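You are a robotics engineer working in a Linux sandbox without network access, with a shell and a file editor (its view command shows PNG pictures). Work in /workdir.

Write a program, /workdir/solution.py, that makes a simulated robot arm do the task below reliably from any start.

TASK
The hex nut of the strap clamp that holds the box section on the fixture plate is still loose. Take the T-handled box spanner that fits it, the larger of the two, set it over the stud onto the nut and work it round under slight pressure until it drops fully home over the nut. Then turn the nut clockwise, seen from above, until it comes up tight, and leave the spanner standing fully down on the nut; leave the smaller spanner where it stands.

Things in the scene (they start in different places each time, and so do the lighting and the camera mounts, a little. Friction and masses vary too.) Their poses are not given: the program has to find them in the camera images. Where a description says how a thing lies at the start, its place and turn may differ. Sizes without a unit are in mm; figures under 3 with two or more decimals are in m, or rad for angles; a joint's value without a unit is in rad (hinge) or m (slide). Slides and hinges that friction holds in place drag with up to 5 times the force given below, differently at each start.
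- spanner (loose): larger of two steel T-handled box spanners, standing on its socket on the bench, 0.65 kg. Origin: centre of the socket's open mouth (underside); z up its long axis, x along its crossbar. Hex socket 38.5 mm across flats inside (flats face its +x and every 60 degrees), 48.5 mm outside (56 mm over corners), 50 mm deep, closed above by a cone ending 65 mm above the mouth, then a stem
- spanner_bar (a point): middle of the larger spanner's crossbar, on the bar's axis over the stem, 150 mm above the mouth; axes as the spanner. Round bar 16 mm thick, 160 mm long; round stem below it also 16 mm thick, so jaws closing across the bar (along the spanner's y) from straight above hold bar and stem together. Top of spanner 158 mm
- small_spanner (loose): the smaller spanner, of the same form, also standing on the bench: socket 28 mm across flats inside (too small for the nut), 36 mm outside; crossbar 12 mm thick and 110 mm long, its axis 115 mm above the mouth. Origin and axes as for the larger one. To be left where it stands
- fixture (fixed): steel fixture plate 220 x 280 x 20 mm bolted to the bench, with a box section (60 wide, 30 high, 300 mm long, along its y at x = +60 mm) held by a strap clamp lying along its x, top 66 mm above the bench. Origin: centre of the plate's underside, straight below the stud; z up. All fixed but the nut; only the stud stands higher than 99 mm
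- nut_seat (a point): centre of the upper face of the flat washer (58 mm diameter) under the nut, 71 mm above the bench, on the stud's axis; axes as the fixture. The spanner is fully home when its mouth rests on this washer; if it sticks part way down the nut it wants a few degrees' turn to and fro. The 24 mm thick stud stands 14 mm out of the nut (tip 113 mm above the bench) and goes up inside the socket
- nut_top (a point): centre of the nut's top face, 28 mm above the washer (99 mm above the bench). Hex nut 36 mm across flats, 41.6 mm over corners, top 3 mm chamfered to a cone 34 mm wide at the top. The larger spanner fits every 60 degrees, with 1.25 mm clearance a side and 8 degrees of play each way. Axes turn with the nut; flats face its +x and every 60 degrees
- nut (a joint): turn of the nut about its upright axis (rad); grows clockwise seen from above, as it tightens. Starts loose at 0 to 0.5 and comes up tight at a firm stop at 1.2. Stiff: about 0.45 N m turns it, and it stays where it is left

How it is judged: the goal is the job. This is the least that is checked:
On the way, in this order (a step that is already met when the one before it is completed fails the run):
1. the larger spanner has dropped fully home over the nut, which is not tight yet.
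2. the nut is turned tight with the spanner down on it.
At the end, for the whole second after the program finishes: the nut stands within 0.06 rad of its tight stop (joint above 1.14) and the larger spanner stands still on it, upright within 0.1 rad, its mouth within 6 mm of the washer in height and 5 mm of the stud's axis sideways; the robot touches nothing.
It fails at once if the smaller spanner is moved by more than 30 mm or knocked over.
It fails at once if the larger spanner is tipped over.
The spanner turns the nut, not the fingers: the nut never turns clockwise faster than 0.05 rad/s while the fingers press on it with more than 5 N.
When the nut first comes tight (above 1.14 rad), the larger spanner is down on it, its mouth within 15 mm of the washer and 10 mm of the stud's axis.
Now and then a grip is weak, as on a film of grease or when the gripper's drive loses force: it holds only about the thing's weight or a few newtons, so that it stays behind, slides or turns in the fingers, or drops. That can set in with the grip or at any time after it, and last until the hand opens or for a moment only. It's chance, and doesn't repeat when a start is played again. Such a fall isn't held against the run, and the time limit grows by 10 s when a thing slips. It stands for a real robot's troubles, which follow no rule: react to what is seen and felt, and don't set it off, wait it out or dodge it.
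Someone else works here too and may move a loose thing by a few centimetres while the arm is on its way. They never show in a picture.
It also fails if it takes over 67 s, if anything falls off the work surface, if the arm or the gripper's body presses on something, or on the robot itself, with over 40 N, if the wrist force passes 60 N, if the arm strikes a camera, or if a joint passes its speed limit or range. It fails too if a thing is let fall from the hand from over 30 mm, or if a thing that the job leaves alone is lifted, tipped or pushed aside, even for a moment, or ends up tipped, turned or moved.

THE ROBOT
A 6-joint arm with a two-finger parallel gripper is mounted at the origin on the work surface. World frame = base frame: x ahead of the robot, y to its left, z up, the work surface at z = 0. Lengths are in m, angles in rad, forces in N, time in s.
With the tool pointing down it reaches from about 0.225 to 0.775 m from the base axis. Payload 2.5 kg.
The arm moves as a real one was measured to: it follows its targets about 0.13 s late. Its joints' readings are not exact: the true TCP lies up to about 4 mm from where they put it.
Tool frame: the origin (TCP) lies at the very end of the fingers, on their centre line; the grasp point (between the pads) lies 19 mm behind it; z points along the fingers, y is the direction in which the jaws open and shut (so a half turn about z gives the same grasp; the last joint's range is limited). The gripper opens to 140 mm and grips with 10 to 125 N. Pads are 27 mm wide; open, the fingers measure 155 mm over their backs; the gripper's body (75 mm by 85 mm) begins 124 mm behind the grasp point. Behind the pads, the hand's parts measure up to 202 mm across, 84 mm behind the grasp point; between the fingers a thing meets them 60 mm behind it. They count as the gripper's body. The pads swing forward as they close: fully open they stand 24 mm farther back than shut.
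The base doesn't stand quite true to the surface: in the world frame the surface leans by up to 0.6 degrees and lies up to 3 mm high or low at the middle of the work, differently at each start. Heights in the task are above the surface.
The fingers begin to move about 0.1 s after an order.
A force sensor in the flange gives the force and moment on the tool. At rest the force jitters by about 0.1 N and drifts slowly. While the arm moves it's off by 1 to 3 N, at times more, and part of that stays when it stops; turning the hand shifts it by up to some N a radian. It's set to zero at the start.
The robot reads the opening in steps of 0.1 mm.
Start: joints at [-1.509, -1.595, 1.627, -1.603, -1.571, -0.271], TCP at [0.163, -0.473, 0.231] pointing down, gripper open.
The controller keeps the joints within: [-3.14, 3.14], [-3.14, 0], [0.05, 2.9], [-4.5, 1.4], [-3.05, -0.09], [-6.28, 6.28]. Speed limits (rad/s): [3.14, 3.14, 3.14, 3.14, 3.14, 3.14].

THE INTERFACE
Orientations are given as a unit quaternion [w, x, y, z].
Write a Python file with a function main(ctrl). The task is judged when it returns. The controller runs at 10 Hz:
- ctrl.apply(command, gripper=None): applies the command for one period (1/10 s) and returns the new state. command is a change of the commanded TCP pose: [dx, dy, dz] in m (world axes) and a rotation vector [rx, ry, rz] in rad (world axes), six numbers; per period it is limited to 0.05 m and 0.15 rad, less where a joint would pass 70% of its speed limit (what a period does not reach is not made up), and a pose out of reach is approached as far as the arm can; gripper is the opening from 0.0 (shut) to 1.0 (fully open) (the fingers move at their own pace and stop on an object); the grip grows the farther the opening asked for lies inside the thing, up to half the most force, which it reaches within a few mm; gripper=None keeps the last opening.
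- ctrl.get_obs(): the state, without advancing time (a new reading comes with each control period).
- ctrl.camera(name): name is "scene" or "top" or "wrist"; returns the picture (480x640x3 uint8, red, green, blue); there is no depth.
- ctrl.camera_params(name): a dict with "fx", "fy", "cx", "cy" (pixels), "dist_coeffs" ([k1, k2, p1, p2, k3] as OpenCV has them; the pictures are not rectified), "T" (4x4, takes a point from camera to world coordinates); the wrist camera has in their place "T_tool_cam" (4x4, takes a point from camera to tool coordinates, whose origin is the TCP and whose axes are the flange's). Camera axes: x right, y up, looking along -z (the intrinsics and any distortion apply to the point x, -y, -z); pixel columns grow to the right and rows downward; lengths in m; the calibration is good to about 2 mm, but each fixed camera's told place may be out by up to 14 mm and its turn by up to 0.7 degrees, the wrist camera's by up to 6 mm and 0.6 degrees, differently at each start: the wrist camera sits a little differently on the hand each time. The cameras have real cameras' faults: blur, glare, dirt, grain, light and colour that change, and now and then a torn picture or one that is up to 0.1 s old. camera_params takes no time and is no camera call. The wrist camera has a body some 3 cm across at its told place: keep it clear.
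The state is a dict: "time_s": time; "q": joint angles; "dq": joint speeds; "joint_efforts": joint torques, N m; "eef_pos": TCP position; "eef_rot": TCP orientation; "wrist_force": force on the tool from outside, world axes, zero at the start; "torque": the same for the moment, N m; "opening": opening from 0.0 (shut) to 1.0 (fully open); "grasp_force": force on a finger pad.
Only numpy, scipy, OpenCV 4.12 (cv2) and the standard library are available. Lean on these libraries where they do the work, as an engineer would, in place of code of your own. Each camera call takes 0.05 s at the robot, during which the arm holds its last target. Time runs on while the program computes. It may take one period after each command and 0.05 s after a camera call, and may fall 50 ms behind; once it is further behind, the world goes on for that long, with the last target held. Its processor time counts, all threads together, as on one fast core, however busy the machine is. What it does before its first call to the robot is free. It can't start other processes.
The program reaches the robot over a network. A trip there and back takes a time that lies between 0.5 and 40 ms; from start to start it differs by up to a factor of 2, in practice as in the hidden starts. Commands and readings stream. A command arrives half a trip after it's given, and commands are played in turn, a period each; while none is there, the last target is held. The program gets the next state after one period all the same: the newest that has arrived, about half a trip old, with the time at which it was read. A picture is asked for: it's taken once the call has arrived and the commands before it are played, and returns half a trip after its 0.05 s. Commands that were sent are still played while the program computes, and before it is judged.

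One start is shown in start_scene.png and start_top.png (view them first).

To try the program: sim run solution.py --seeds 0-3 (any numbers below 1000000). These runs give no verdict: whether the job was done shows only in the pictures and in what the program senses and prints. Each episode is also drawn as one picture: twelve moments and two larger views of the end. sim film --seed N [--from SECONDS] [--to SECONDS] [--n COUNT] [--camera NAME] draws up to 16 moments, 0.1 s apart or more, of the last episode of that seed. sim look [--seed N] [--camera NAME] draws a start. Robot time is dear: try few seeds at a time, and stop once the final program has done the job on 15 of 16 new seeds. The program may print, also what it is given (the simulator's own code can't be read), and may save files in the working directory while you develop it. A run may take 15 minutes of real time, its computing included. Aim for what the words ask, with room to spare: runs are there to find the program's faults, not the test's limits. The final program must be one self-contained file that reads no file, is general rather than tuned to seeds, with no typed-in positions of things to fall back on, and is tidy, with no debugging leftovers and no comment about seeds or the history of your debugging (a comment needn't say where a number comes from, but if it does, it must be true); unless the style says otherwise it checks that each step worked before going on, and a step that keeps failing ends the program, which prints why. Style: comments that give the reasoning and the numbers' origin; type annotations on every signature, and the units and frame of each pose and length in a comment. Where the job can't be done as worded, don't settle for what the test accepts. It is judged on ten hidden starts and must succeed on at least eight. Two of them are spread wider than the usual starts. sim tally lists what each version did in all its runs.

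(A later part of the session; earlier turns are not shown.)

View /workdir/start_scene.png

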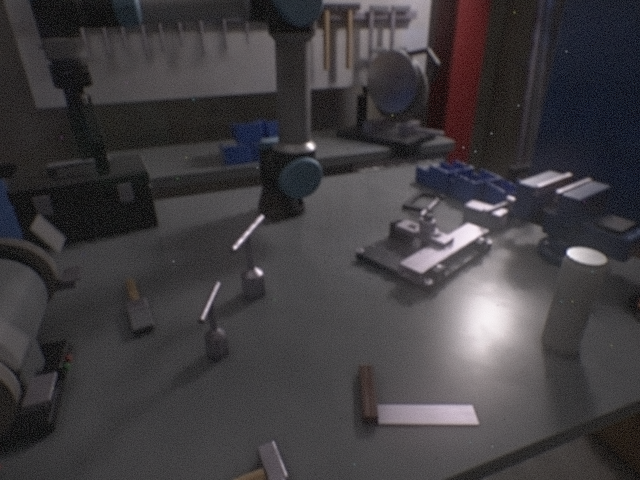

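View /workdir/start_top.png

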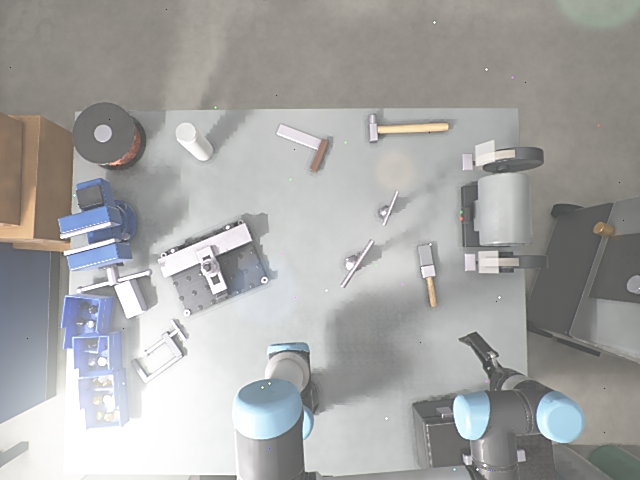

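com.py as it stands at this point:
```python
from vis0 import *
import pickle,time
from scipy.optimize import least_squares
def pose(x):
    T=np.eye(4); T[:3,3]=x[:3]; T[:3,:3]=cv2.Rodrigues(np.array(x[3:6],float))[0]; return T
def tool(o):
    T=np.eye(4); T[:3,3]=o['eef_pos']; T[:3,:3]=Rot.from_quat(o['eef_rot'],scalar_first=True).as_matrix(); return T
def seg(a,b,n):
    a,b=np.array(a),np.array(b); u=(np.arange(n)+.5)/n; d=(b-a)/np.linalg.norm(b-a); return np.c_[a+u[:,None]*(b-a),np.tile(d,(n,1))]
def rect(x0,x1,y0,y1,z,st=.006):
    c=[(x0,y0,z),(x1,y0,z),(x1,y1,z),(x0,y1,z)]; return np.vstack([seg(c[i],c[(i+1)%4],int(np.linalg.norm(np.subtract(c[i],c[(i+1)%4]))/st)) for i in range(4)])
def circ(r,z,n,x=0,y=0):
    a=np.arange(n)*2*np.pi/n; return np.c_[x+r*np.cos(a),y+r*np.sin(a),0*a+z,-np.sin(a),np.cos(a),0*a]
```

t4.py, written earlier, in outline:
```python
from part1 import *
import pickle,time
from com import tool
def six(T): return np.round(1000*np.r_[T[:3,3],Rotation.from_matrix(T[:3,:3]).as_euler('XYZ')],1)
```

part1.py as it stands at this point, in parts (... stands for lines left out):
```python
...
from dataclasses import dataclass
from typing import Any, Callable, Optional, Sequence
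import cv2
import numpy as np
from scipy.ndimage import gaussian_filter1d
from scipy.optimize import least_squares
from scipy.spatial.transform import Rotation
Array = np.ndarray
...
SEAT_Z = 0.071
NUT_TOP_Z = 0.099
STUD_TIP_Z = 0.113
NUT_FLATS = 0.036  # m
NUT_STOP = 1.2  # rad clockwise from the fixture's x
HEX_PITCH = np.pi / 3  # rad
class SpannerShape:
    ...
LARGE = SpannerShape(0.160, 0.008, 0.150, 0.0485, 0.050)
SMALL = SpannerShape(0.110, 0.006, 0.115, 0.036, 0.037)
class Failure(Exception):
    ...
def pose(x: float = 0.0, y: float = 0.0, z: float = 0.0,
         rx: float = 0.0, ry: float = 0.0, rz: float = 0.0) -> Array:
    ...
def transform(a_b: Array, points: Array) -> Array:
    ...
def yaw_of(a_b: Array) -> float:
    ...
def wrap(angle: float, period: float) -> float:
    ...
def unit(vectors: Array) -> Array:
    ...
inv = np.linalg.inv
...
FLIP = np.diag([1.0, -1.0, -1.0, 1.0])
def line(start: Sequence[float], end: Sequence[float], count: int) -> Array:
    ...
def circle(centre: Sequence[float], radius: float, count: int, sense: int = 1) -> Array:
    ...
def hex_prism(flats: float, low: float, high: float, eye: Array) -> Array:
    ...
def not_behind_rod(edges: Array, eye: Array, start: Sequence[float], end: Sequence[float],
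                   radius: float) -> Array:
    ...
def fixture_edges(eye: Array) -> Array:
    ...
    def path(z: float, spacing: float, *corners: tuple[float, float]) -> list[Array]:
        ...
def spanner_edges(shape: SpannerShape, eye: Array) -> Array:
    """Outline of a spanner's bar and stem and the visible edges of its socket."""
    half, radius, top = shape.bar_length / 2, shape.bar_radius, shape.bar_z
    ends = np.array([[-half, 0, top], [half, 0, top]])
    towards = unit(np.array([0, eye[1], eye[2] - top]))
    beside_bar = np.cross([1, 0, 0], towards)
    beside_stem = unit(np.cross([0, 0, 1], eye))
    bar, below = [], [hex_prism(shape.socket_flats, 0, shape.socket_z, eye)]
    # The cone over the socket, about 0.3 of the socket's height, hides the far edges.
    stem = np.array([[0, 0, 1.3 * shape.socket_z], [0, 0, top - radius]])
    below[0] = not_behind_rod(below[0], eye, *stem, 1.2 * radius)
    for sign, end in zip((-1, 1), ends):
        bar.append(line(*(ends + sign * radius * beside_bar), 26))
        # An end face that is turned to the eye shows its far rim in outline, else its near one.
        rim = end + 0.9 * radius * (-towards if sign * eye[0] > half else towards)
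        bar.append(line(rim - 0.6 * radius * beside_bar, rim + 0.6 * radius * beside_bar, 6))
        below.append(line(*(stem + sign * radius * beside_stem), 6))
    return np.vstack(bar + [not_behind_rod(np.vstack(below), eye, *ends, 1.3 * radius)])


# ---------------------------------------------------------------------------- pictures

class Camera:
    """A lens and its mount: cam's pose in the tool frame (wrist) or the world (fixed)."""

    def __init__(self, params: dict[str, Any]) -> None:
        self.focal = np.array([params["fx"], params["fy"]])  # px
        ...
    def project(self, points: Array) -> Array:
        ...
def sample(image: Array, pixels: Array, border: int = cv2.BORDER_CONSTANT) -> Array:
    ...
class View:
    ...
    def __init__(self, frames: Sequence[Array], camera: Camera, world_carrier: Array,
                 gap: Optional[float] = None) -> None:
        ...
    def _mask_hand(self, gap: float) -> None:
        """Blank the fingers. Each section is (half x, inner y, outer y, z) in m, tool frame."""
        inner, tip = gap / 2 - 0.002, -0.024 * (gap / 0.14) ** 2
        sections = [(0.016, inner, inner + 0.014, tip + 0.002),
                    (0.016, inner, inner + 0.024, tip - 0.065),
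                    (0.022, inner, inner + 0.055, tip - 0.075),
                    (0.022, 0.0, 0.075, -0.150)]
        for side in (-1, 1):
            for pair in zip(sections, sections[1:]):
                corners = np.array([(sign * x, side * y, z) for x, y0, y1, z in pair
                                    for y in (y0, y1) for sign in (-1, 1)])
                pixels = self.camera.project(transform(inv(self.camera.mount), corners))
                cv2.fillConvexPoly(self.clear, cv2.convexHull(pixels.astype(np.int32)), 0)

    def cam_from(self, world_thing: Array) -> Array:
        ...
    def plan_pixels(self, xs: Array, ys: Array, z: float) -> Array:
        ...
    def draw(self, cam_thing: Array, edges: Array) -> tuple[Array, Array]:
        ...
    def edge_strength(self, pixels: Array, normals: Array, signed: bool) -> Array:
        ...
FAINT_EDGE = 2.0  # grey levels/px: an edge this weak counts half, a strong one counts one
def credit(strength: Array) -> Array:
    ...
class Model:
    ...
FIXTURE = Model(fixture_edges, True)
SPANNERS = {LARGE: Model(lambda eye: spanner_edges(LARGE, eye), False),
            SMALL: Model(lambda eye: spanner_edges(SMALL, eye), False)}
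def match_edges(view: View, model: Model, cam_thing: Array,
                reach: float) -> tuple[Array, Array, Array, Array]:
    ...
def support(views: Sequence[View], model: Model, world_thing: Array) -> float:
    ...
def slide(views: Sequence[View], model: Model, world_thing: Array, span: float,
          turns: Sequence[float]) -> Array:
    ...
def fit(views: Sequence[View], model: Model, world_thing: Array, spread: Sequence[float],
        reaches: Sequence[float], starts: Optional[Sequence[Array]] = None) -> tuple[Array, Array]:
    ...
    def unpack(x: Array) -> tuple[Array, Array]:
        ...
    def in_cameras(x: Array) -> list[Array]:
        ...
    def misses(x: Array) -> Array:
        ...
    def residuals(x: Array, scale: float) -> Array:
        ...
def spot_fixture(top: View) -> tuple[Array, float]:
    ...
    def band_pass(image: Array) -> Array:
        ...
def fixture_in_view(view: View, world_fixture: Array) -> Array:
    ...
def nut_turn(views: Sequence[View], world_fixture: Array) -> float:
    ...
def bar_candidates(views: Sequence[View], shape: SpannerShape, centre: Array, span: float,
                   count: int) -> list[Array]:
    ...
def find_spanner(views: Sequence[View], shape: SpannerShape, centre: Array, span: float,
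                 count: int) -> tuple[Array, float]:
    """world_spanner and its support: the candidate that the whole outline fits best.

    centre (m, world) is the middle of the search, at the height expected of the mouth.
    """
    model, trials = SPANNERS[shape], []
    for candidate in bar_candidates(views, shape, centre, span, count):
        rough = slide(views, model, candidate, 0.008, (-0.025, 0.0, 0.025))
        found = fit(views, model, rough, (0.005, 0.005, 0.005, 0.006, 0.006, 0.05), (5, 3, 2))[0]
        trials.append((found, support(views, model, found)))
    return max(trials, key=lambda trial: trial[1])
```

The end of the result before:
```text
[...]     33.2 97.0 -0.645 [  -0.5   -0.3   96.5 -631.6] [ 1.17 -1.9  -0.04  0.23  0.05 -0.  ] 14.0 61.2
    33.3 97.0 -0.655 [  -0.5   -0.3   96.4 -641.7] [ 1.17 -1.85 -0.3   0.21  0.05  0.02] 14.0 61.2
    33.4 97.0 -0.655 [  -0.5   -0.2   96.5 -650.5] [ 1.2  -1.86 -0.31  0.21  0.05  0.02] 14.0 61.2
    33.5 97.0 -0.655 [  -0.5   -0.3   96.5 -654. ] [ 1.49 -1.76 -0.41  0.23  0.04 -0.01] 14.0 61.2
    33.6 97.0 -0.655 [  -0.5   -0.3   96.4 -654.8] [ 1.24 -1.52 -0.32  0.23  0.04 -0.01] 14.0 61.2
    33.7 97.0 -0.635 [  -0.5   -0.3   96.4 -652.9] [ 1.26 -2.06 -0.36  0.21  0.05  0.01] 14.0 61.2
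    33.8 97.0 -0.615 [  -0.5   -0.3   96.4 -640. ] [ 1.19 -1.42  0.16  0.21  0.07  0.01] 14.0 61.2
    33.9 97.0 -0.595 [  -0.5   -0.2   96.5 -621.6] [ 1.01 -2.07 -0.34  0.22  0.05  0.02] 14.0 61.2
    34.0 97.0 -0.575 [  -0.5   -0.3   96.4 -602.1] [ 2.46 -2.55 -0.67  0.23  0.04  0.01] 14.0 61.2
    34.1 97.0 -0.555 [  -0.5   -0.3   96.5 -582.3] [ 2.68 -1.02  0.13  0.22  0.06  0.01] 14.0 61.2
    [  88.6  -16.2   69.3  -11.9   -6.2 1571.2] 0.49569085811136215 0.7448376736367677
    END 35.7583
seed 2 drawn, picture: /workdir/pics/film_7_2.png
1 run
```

```bash
cd /workdir; cat > ld.py <<'E'
import pickle,numpy as np,cv2
from com import tool
def load(f):
    par,ev=pickle.load(open(f,'rb')); out=[]; fr=[]; top=[]
    for k,a,b,o in ev:
        if k=='c': (fr if a=='wrist' else top).append(b)
        elif fr: out.append((fr,o)); fr=[]
    return par,ev,top,out
E
python3 -c "
from ld import *
par,ev,top,V=load('data/e2.pkl'); print([v[1]['time_s'] for v in V])
cv2.imwrite('m1.png',cv2.resize(np.vstack([np.hstack([v[0][0] for v in V[i:i+2]]) for i in (5,7)])[...,::-1],None,fx=1.4,fy=1.4))"
```

View /workdir/m1.png

View /workdir/pics/film_7_2.png

```text
[1.975, 3.3667, 5.15, 7.1417, 9.1083, 13.3333, 14.65, 19.7833, 35.675]
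```

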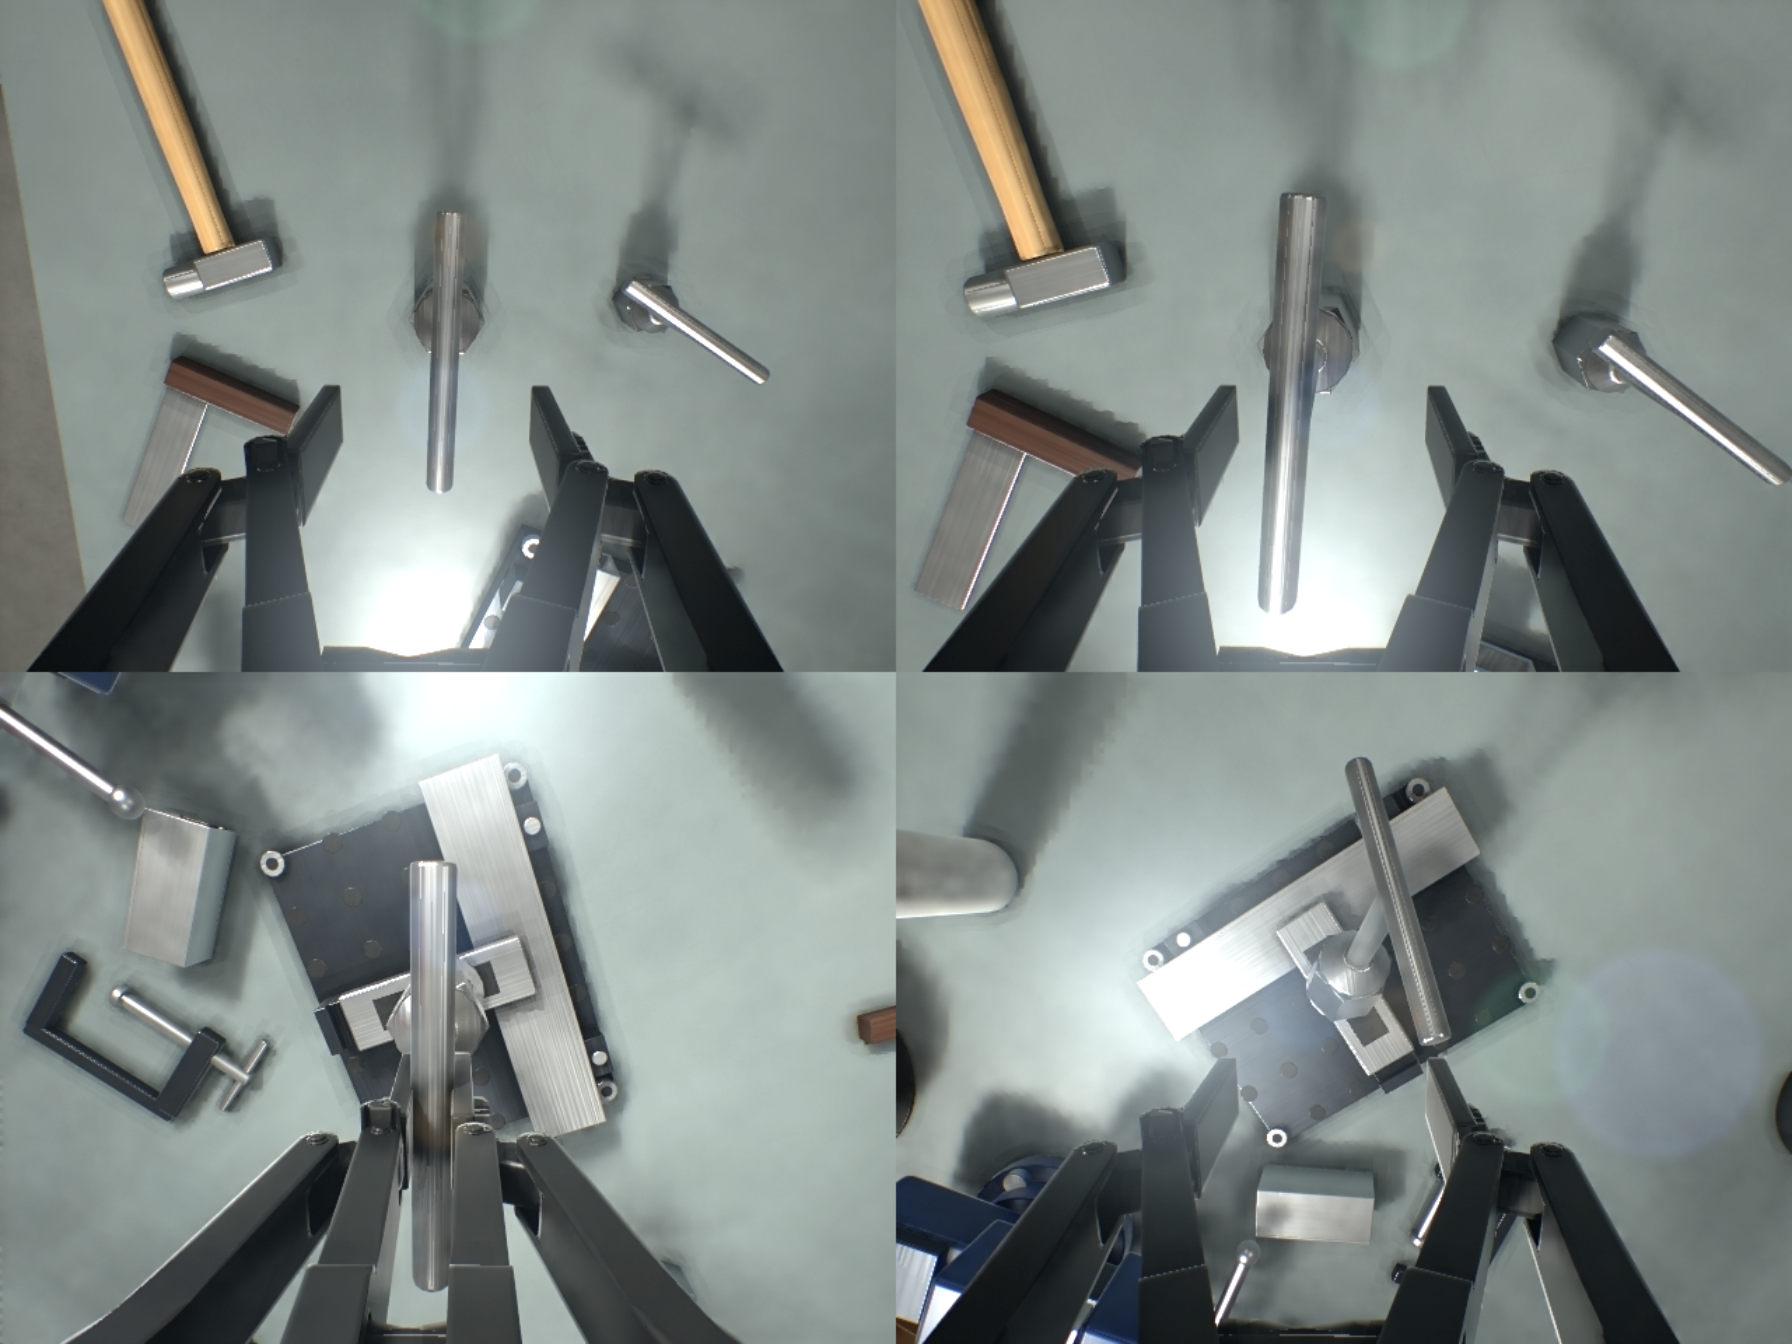

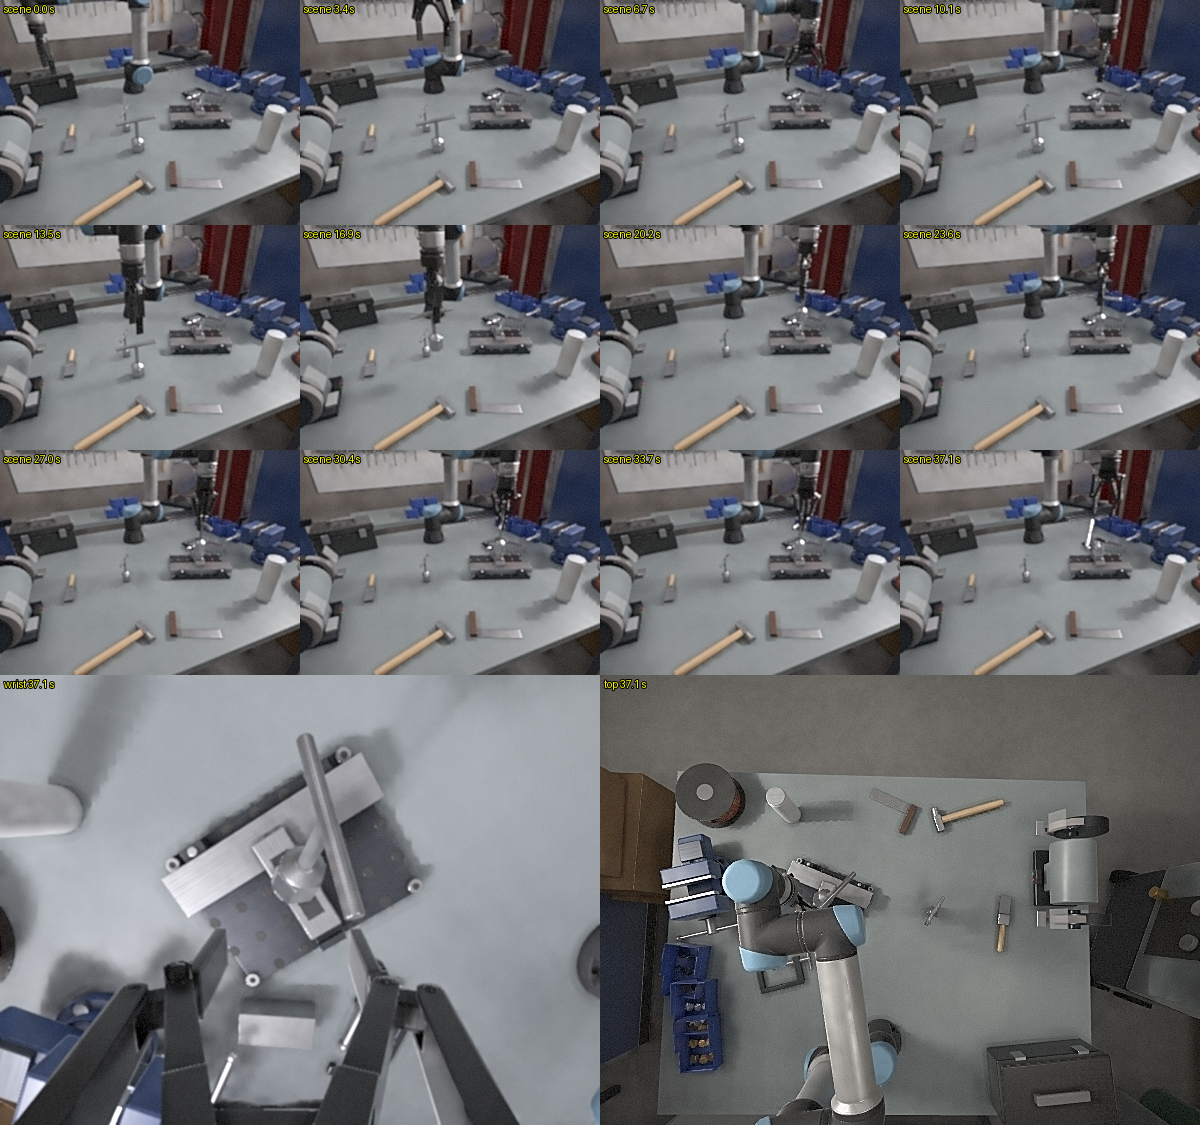

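```bash
cd /workdir; python3 - <<'E'
s=open('part1.py').read()
a=s.index("    bar, below = [], [hex_prism"); b=s.index("# ---------------------------------------------------------------------------- pictures")
s=s[:a]+'''    # The stem rises from a cone 0.3 times as high as the socket, and hides some of its edges.
    stem = np.array([[0, 0, 1.3 * shape.socket_z], [0, 0, top - radius]])
    socket = hex_prism(shape.socket_flats, 0, shape.socket_z, eye)
    bar, below = [], [not_behind_rod(socket, eye, *stem, 1.2 * radius)]
    # The ends get many samples for their size: little else places the spanner along its bar.
    arc = np.linspace(-0.7, 0.7, 12)[:, None]
    for sign, end in zip((-1, 1), ends):
        bar.append(line(*(ends + sign * radius * beside_bar), 20))
        # An end face that is turned to the eye shows its far rim in outline, else its near one.
        rim = -towards if sign * eye[0] > half else towards
        bar.append(np.c_[end + 0.85 * radius * (np.cos(arc) * rim + np.sin(arc) * beside_bar),
                         np.cos(arc) * beside_bar - np.sin(arc) * rim])  # 0.85: it is chamfered
        below.append(line(*(stem + sign * radius * beside_stem), 6))
    return np.vstack(bar + [not_behind_rod(np.vstack(below), eye, *ends, 1.3 * radius)])


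'''+s[b:]
open('part1.py','w').write(s)
E
cat > t5.py <<'E'
from t4 import *
from ld import load
par,ev,top,VV=load('data/e2.pkl'); cam=Camera(par['wrist']); cam.mount=cam.mount@pose(*np.array([-0.9,-6.1,-0.3,3.7,-4.3,0.7])/1000)
V=[View(f,cam,tool(o),o['opening']*.14) for f,o in VV]; m=SPANNERS[LARGE]; ims=[]
S,sc=find_spanner(V[:2],LARGE,np.array([.5,-.25,0]),.36,6); print(six(S),sc)
for i,z in((5,0),(6,0),(7,.135)):
    v=V[i]; c=np.r_[v.world_carrier[:2,3],z]; t=time.time()
    S,sc=find_spanner([v],LARGE,c,.16,3); print(six(S),sc,time.time()-t,six(FLIP@inv(v.world_carrier)@S))
    print('  ',[round(support([v],m,S@pose(x)),2) for x in np.arange(-.02,.021,.002)])
    k=4; im=cv2.resize(VV[i][0][0][...,::-1],None,fx=k,fy=k,interpolation=cv2.INTER_CUBIC)
    P,f,n,w=match_edges(v,m,v.cam_from(S),1.5)
    for u,ww in zip(v.camera.project(transform(v.cam_from(S),P)),w): cv2.circle(im,tuple(np.int32((u+.5)*k).tolist()),2,(0,255,0) if ww>.5 else (0,0,255),-1)
    ims.append(im[480:1840,1000:1500])
cv2.imwrite('m1.png',np.hstack(ims))
for k,a,b,o in ev:
    if k=='a' and 14.6<o['time_s']<19.8: print(o['time_s'],o['eef_pos'],o['wrist_force'],o['torque'],round(o['opening']*140,1),round(o['grasp_force'],1))
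E
OMP_NUM_THREADS=1 python3 t5.py
```

View /workdir/m1.png

```text
[ 609.6 -162.6    0.1    3.1   -4.6 1547.8] 0.7044731675590998
[ 610.  -162.5   -2.7    2.8    0.4 1640.6] 0.5555744388688543 0.12085080146789551 [    2.6    -0.8  -222.7    -0.4     2.8 -3094.3]
   [0.29, 0.28, 0.28, 0.3, 0.35, 0.34, 0.31, 0.31, 0.39, 0.45, 0.56, 0.48, 0.42, 0.38, 0.33, 0.33, 0.3, 0.27, 0.23, 0.23, 0.23]
[ 626.4 -171.4   -3.7    0.9   -4.7 1547.5] 0.8295065746507239 0.10732603073120117 [   9.7   15.7 -116.8    4.7    0.6 3049.9]
   [0.46, 0.46, 0.47, 0.47, 0.51, 0.51, 0.5, 0.58, 0.56, 0.62, 0.83, 0.73, 0.61, 0.51, 0.53, 0.52, 0.5, 0.47, 0.48, 0.47, 0.42]
[ 549.9  204.5  135.7    1.7   -6.1 1224. ] 0.4489384948023506 0.11563944816589355 [  41.8  -52.  -115.1  -12.     7.6  345.6]
   [0.23, 0.28, 0.34, 0.29, 0.25, 0.31, 0.35, 0.36, 0.33, 0.28, 0.45, 0.37, 0.3, 0.36, 0.38, 0.26, 0.24, 0.25, 0.29, 0.23, 0.22]
14.8 [ 0.61  -0.163  0.113] [-0.813 -0.447  0.15 ] [0.007 0.005 0.01 ] 80.0 0.0
14.9 [ 0.61  -0.163  0.113] [-0.086 -0.609  0.426] [0.009 0.001 0.001] 80.0 0.0
15.0 [ 0.61  -0.163  0.113] [-0.344 -0.095  0.311] [ 0.005 -0.002 -0.005] 59.7 0.0
15.1 [ 0.611 -0.163  0.113] [2.36  0.814 3.504] [ 0.046 -1.066  0.026] 34.8 1.1
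15.2 [ 0.611 -0.163  0.113] [-11.342   7.109  11.563] [2.278 4.388 0.131] 14.1 63.5
15.3 [ 0.611 -0.163  0.113] [ 0.06  -0.552  0.016] [-0.175  0.15   0.006] 14.0 61.8
15.4 [ 0.611 -0.163  0.113] [-0.042 -0.557  0.225] [-0.153  0.181 -0.011] 14.0 61.8
15.5 [ 0.61  -0.163  0.113] [-0.055 -0.428  0.252] [-0.166  0.16  -0.005] 14.0 61.8
15.6 [ 0.61  -0.163  0.113] [ 0.162 -1.241 -4.444] [-0.287 -0.078  0.016] 14.0 61.3
15.7 [ 0.61  -0.162  0.115] [ 0.098 -0.871 -6.914] [0.107 0.007 0.023] 14.0 61.1
15.8 [ 0.61  -0.162  0.121] [-0.071  0.599 -7.067] [ 0.095 -0.019 -0.019] 14.0 61.1
15.9 [ 0.61  -0.163  0.132] [ 0.31   0.622 -7.192] [ 0.096 -0.025  0.004] 14.0 61.1
16.0 [ 0.61  -0.163  0.148] [-0.589 -2.16  -7.086] [ 0.101 -0.024  0.02 ] 14.0 61.1
16.1 [ 0.61  -0.163  0.166] [-0.918  0.627 -6.967] [ 0.082 -0.029 -0.001] 14.0 61.1
16.2 [ 0.611 -0.163  0.185] [-0.033 -2.158 -7.473] [ 0.09  -0.032  0.018] 14.0 61.1
16.3 [ 0.611 -0.163  0.204] [ 0.665  0.553 -5.546] [ 0.076 -0.022  0.014] 14.0 61.1
16.4 [ 0.611 -0.163  0.221] [ 1.251 -1.199 -6.1  ] [ 0.059 -0.029  0.01 ] 14.0 61.1
16.5 [ 0.611 -0.163  0.236] [ 0.715 -0.987 -6.292] [ 0.08  -0.031  0.007] 14.0 61.2
16.6 [ 0.611 -0.163  0.245] [-0.802 -1.017 -5.334] [ 0.068 -0.032  0.015] 14.0 61.2
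16.7 [ 0.61  -0.163  0.25 ] [-0.346 -1.204 -5.887] [ 0.04  -0.044  0.013] 14.0 61.2
16.8 [ 0.61  -0.162  0.252] [-0.559 -1.611 -7.061] [-0.002 -0.055  0.015] 14.0 61.2
16.9 [ 0.609 -0.159  0.252] [-0.49  -2.278 -4.19 ] [-0.    -0.041  0.025] 14.0 61.2
17.0 [ 0.607 -0.154  0.252] [ 0.961 -2.142 -7.519] [-0.019 -0.056  0.004] 14.0 61.2
17.1 [ 0.605 -0.147  0.252] [ 0.898  0.679 -6.538] [-0.008 -0.029  0.009] 14.0 61.2
17.2 [ 0.602 -0.138  0.252] [-0.8   -1.421 -6.978] [-0.011 -0.028  0.011] 14.0 61.2
17.3 [ 0.598 -0.126  0.252] [ 0.553 -1.099 -5.574] [-0.015 -0.017  0.014] 14.0 61.2
17.4 [ 0.593 -0.113  0.252] [ 0.305 -0.52  -6.341] [-0.005 -0.019  0.005] 14.0 61.2
17.5 [ 0.588 -0.099  0.252] [ 0.798 -1.369 -7.421] [-0.001  0.003  0.02 ] 14.0 61.2
17.6 [ 0.583 -0.082  0.252] [ 2.007 -1.057 -4.51 ] [-0.017  0.014  0.006] 14.0 61.2
17.7 [ 0.577 -0.065  0.252] [ 0.719 -1.493 -7.334] [0.01  0.016 0.015] 14.0 61.2
17.8 [ 0.57  -0.046  0.252] [ 0.013 -1.442 -5.644] [ 0.023  0.034 -0.   ] 14.0 61.2
17.9 [ 0.563 -0.027  0.252] [-0.42  -1.4   -5.847] [0.007 0.051 0.009] 14.0 61.2
18.0 [ 0.556 -0.007  0.252] [-0.05  -0.285 -5.97 ] [0.002 0.045 0.01 ] 14.0 61.2
18.1 [0.549 0.013 0.251] [ 0.724  1.438 -7.554] [0.026 0.055 0.008] 14.0 61.2
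18.2 [0.542 0.034 0.251] [ 1.341 -0.968 -6.021] [0.007 0.069 0.011] 14.0 61.2
18.3 [0.535 0.054 0.251] [-0.228  1.761 -5.488] [ 0.013  0.071 -0.011] 14.0 61.2
18.4 [0.528 0.074 0.251] [-0.427  0.185 -6.933] [ 0.031  0.073 -0.016] 14.0 61.2
18.5 [0.522 0.093 0.251] [ 0.926  3.639 -7.175] [0.005 0.084 0.   ] 14.0 61.2
18.6 [0.515 0.112 0.251] [-0.26   0.843 -7.016] [0.008 0.066 0.015] 14.0 61.2
18.7 [0.509 0.129 0.251] [-0.791  0.98  -5.161] [-0.001  0.068 -0.011] 14.0 61.2
18.8 [0.504 0.144 0.251] [-0.196  2.64  -5.507] [ 0.005  0.074 -0.001] 14.0 61.2
18.9 [0.499 0.159 0.251] [-0.741  1.706 -6.932] [ 0.008  0.07  -0.005] 14.0 61.2
19.0 [0.494 0.171 0.251] [-0.566  2.351 -8.017] [0.015 0.071 0.004] 14.0 61.2
19.1 [0.491 0.182 0.251] [-1.042  1.544 -6.248] [ 0.012  0.053 -0.014] 14.0 61.2
19.2 [0.488 0.19  0.251] [-1.972  1.001 -5.964] [ 0.025  0.063 -0.001] 14.0 61.2
19.3 [0.485 0.197 0.251] [-0.873  1.891 -6.129] [0.012 0.071 0.016] 14.0 61.2
19.4 [0.484 0.201 0.251] [-1.601  1.309 -6.579] [ 0.034  0.055 -0.007] 14.0 61.2
19.5 [0.483 0.203 0.251] [-0.733  1.739 -6.737] [-0.011  0.047  0.007] 14.0 61.2
19.6 [0.483 0.204 0.251] [-1.978  1.428 -6.139] [-0.059  0.026 -0.003] 14.0 61.2
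```

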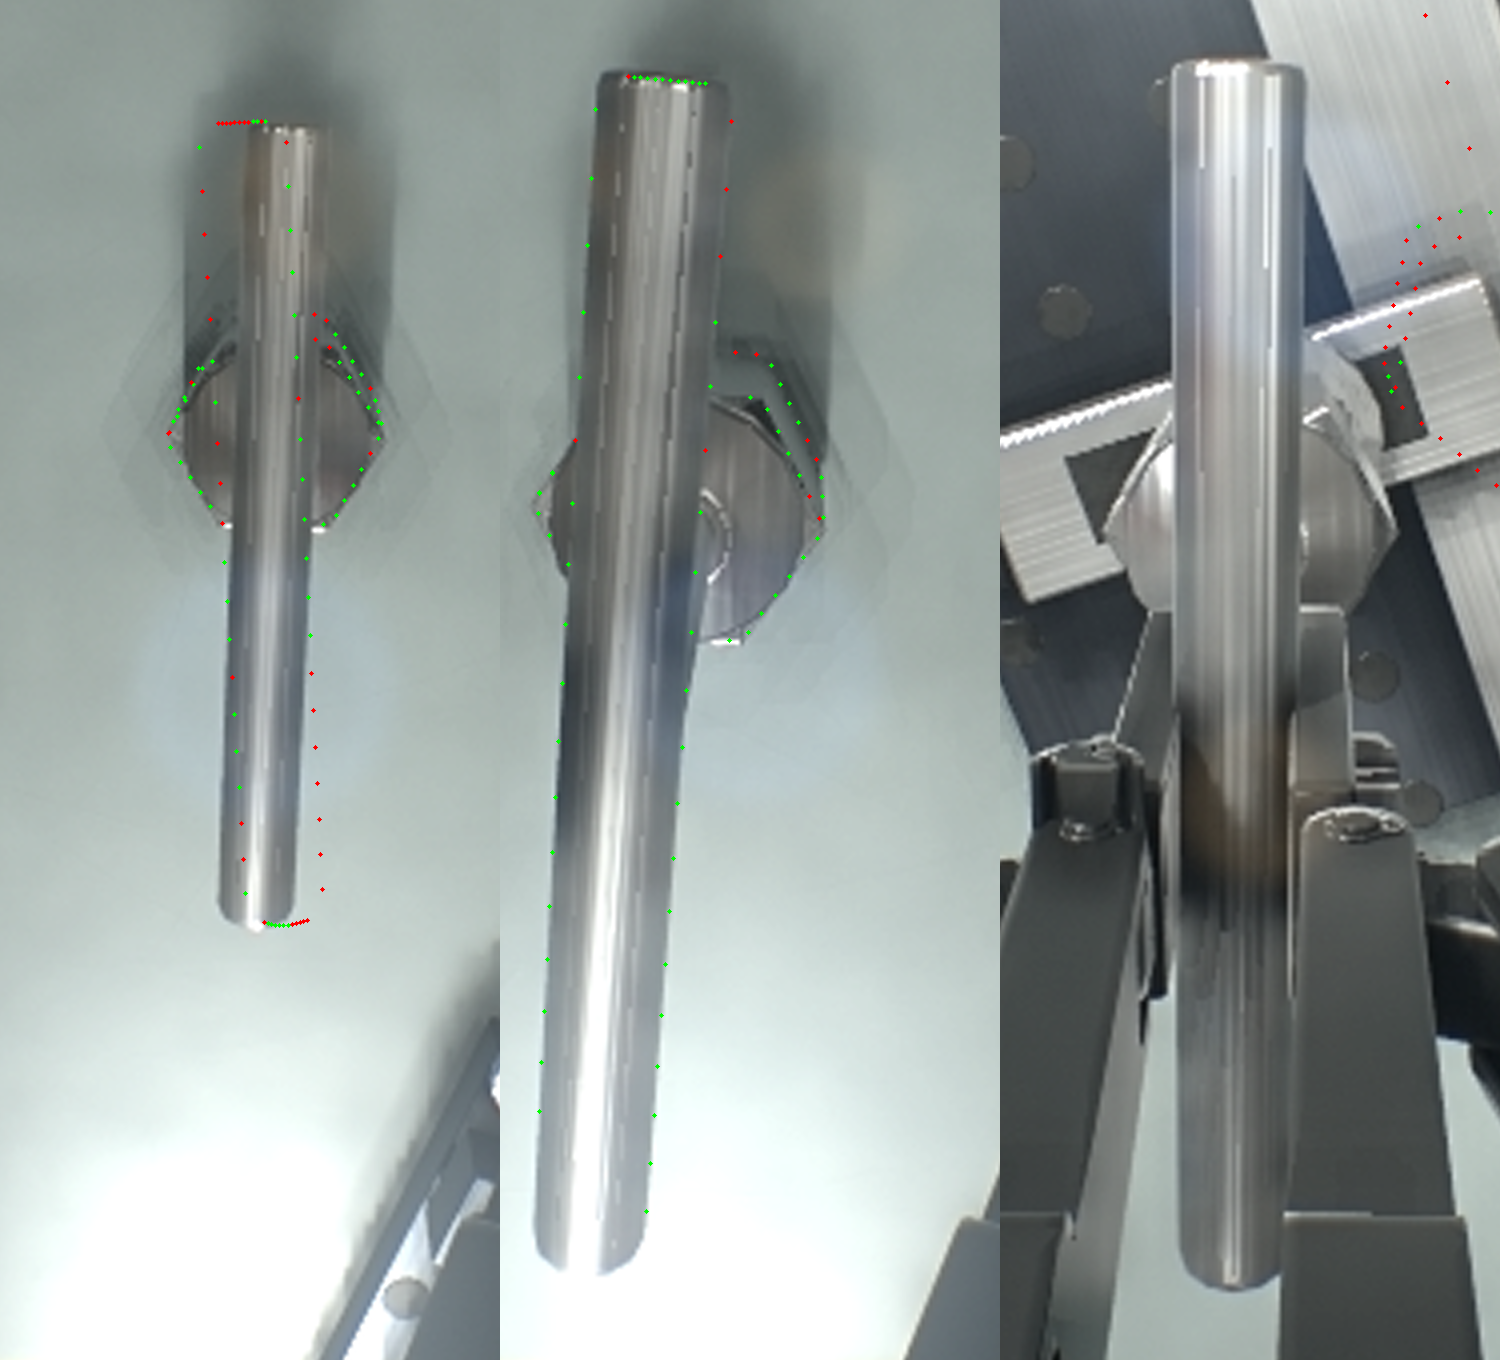

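```bash
cd /workdir; python3 - <<'E'
s=open('part1.py').read()
s=s.replace("(0.022, 0.0, 0.075, -0.150)]","(0.022, min(inner, 0.02), 0.075, -0.150)]").replace("gap / 2 - 0.002, -0.024","gap / 2, -0.024")
s=s.replace("0.008, (-0.025, 0.0, 0.025))","0.008, np.linspace(-0.12, 0.12, 11))")
open('part1.py','w').write(s)
import numpy as np
from ld import *
par,ev,top,V=load('data/e2.pkl')
for f,o in V[:4]:
    T=np.eye(4)
    for q,d,a,al in zip(o['q'],[.1625,0,0,.1333,.0997,.0996],[0,-.425,-.3922,0,0,0],np.array([1,0,0,1,-1,0])*np.pi/2):
        c,s_,ca,sa=np.cos(q),np.sin(q),np.cos(al),np.sin(al); T=T@np.array([[c,-s_*ca,s_*sa,a*c],[s_,c*ca,-c*sa,a*s_],[0,sa,ca,d],[0,0,0,1]])
    print(T[:3,3],o['eef_pos'],o['q'])
E
OMP_NUM_THREADS=1 python3 t5.py | head -7
```

View /workdir/m1.png

```text
[-0.43888042  0.31411528  0.64385046] [ 0.4394975  -0.31375814  0.40000234] [-0.870768 -1.41564   0.992484 -1.147668 -1.570788  0.649188]
[-0.52274989  0.13419255  0.64386102] [ 0.52319305 -0.13364817  0.4000129 ] [-0.500844 -1.415652  0.992472 -1.147656 -1.570836  0.6492  ]
[-0.49797085 -0.20726674  0.50383829] [0.49798463 0.2079545  0.2600636 ] [ 0.144708 -1.497504  1.453956 -1.5273   -1.570884  1.544688]
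[-0.48000347 -0.21313812  0.43372839] [0.47999024 0.21384129 0.18998978] [ 0.161268 -1.524204  1.66158  -1.708164 -1.570812  0.361308]
[ 609.5 -162.6   -0.     3.1   -4.4 1547.5] 0.7108270701803403
[ 609.6 -161.8   -1.9    1.5   -5.5 1546.4] 0.8216047595599412 0.1410689353942871 [   1.9   -1.2 -221.9    5.5    1.4 3094.7]
   [0.43, 0.45, 0.45, 0.48, 0.46, 0.45, 0.4, 0.47, 0.5, 0.67, 0.82, 0.61, 0.52, 0.48, 0.45, 0.44, 0.43, 0.37, 0.34, 0.31, 0.32]
[ 626.3 -171.4   -1.7    0.6   -5.2 1546.6] 0.7703900755219213 0.14832472801208496 [   9.7   15.6 -114.8    5.2    0.3 3049. ]
   [0.43, 0.47, 0.45, 0.46, 0.47, 0.51, 0.47, 0.54, 0.52, 0.6, 0.77, 0.61, 0.52, 0.47, 0.44, 0.47, 0.44, 0.43, 0.45, 0.45, 0.38]
[487.9 212.7 137.7  -0.8   7.9 844.9] 0.6994764935427471 0.1514112949371338 [   8.6    1.  -113.1   -2.9   18.5  -33.6]
   [0.4, 0.42, 0.38, 0.34, 0.35, 0.33, 0.43, 0.48, 0.46, 0.61, 0.7, 0.49, 0.31, 0.3, 0.37, 0.4, 0.33, 0.3, 0.31, 0.35, 0.34]
```

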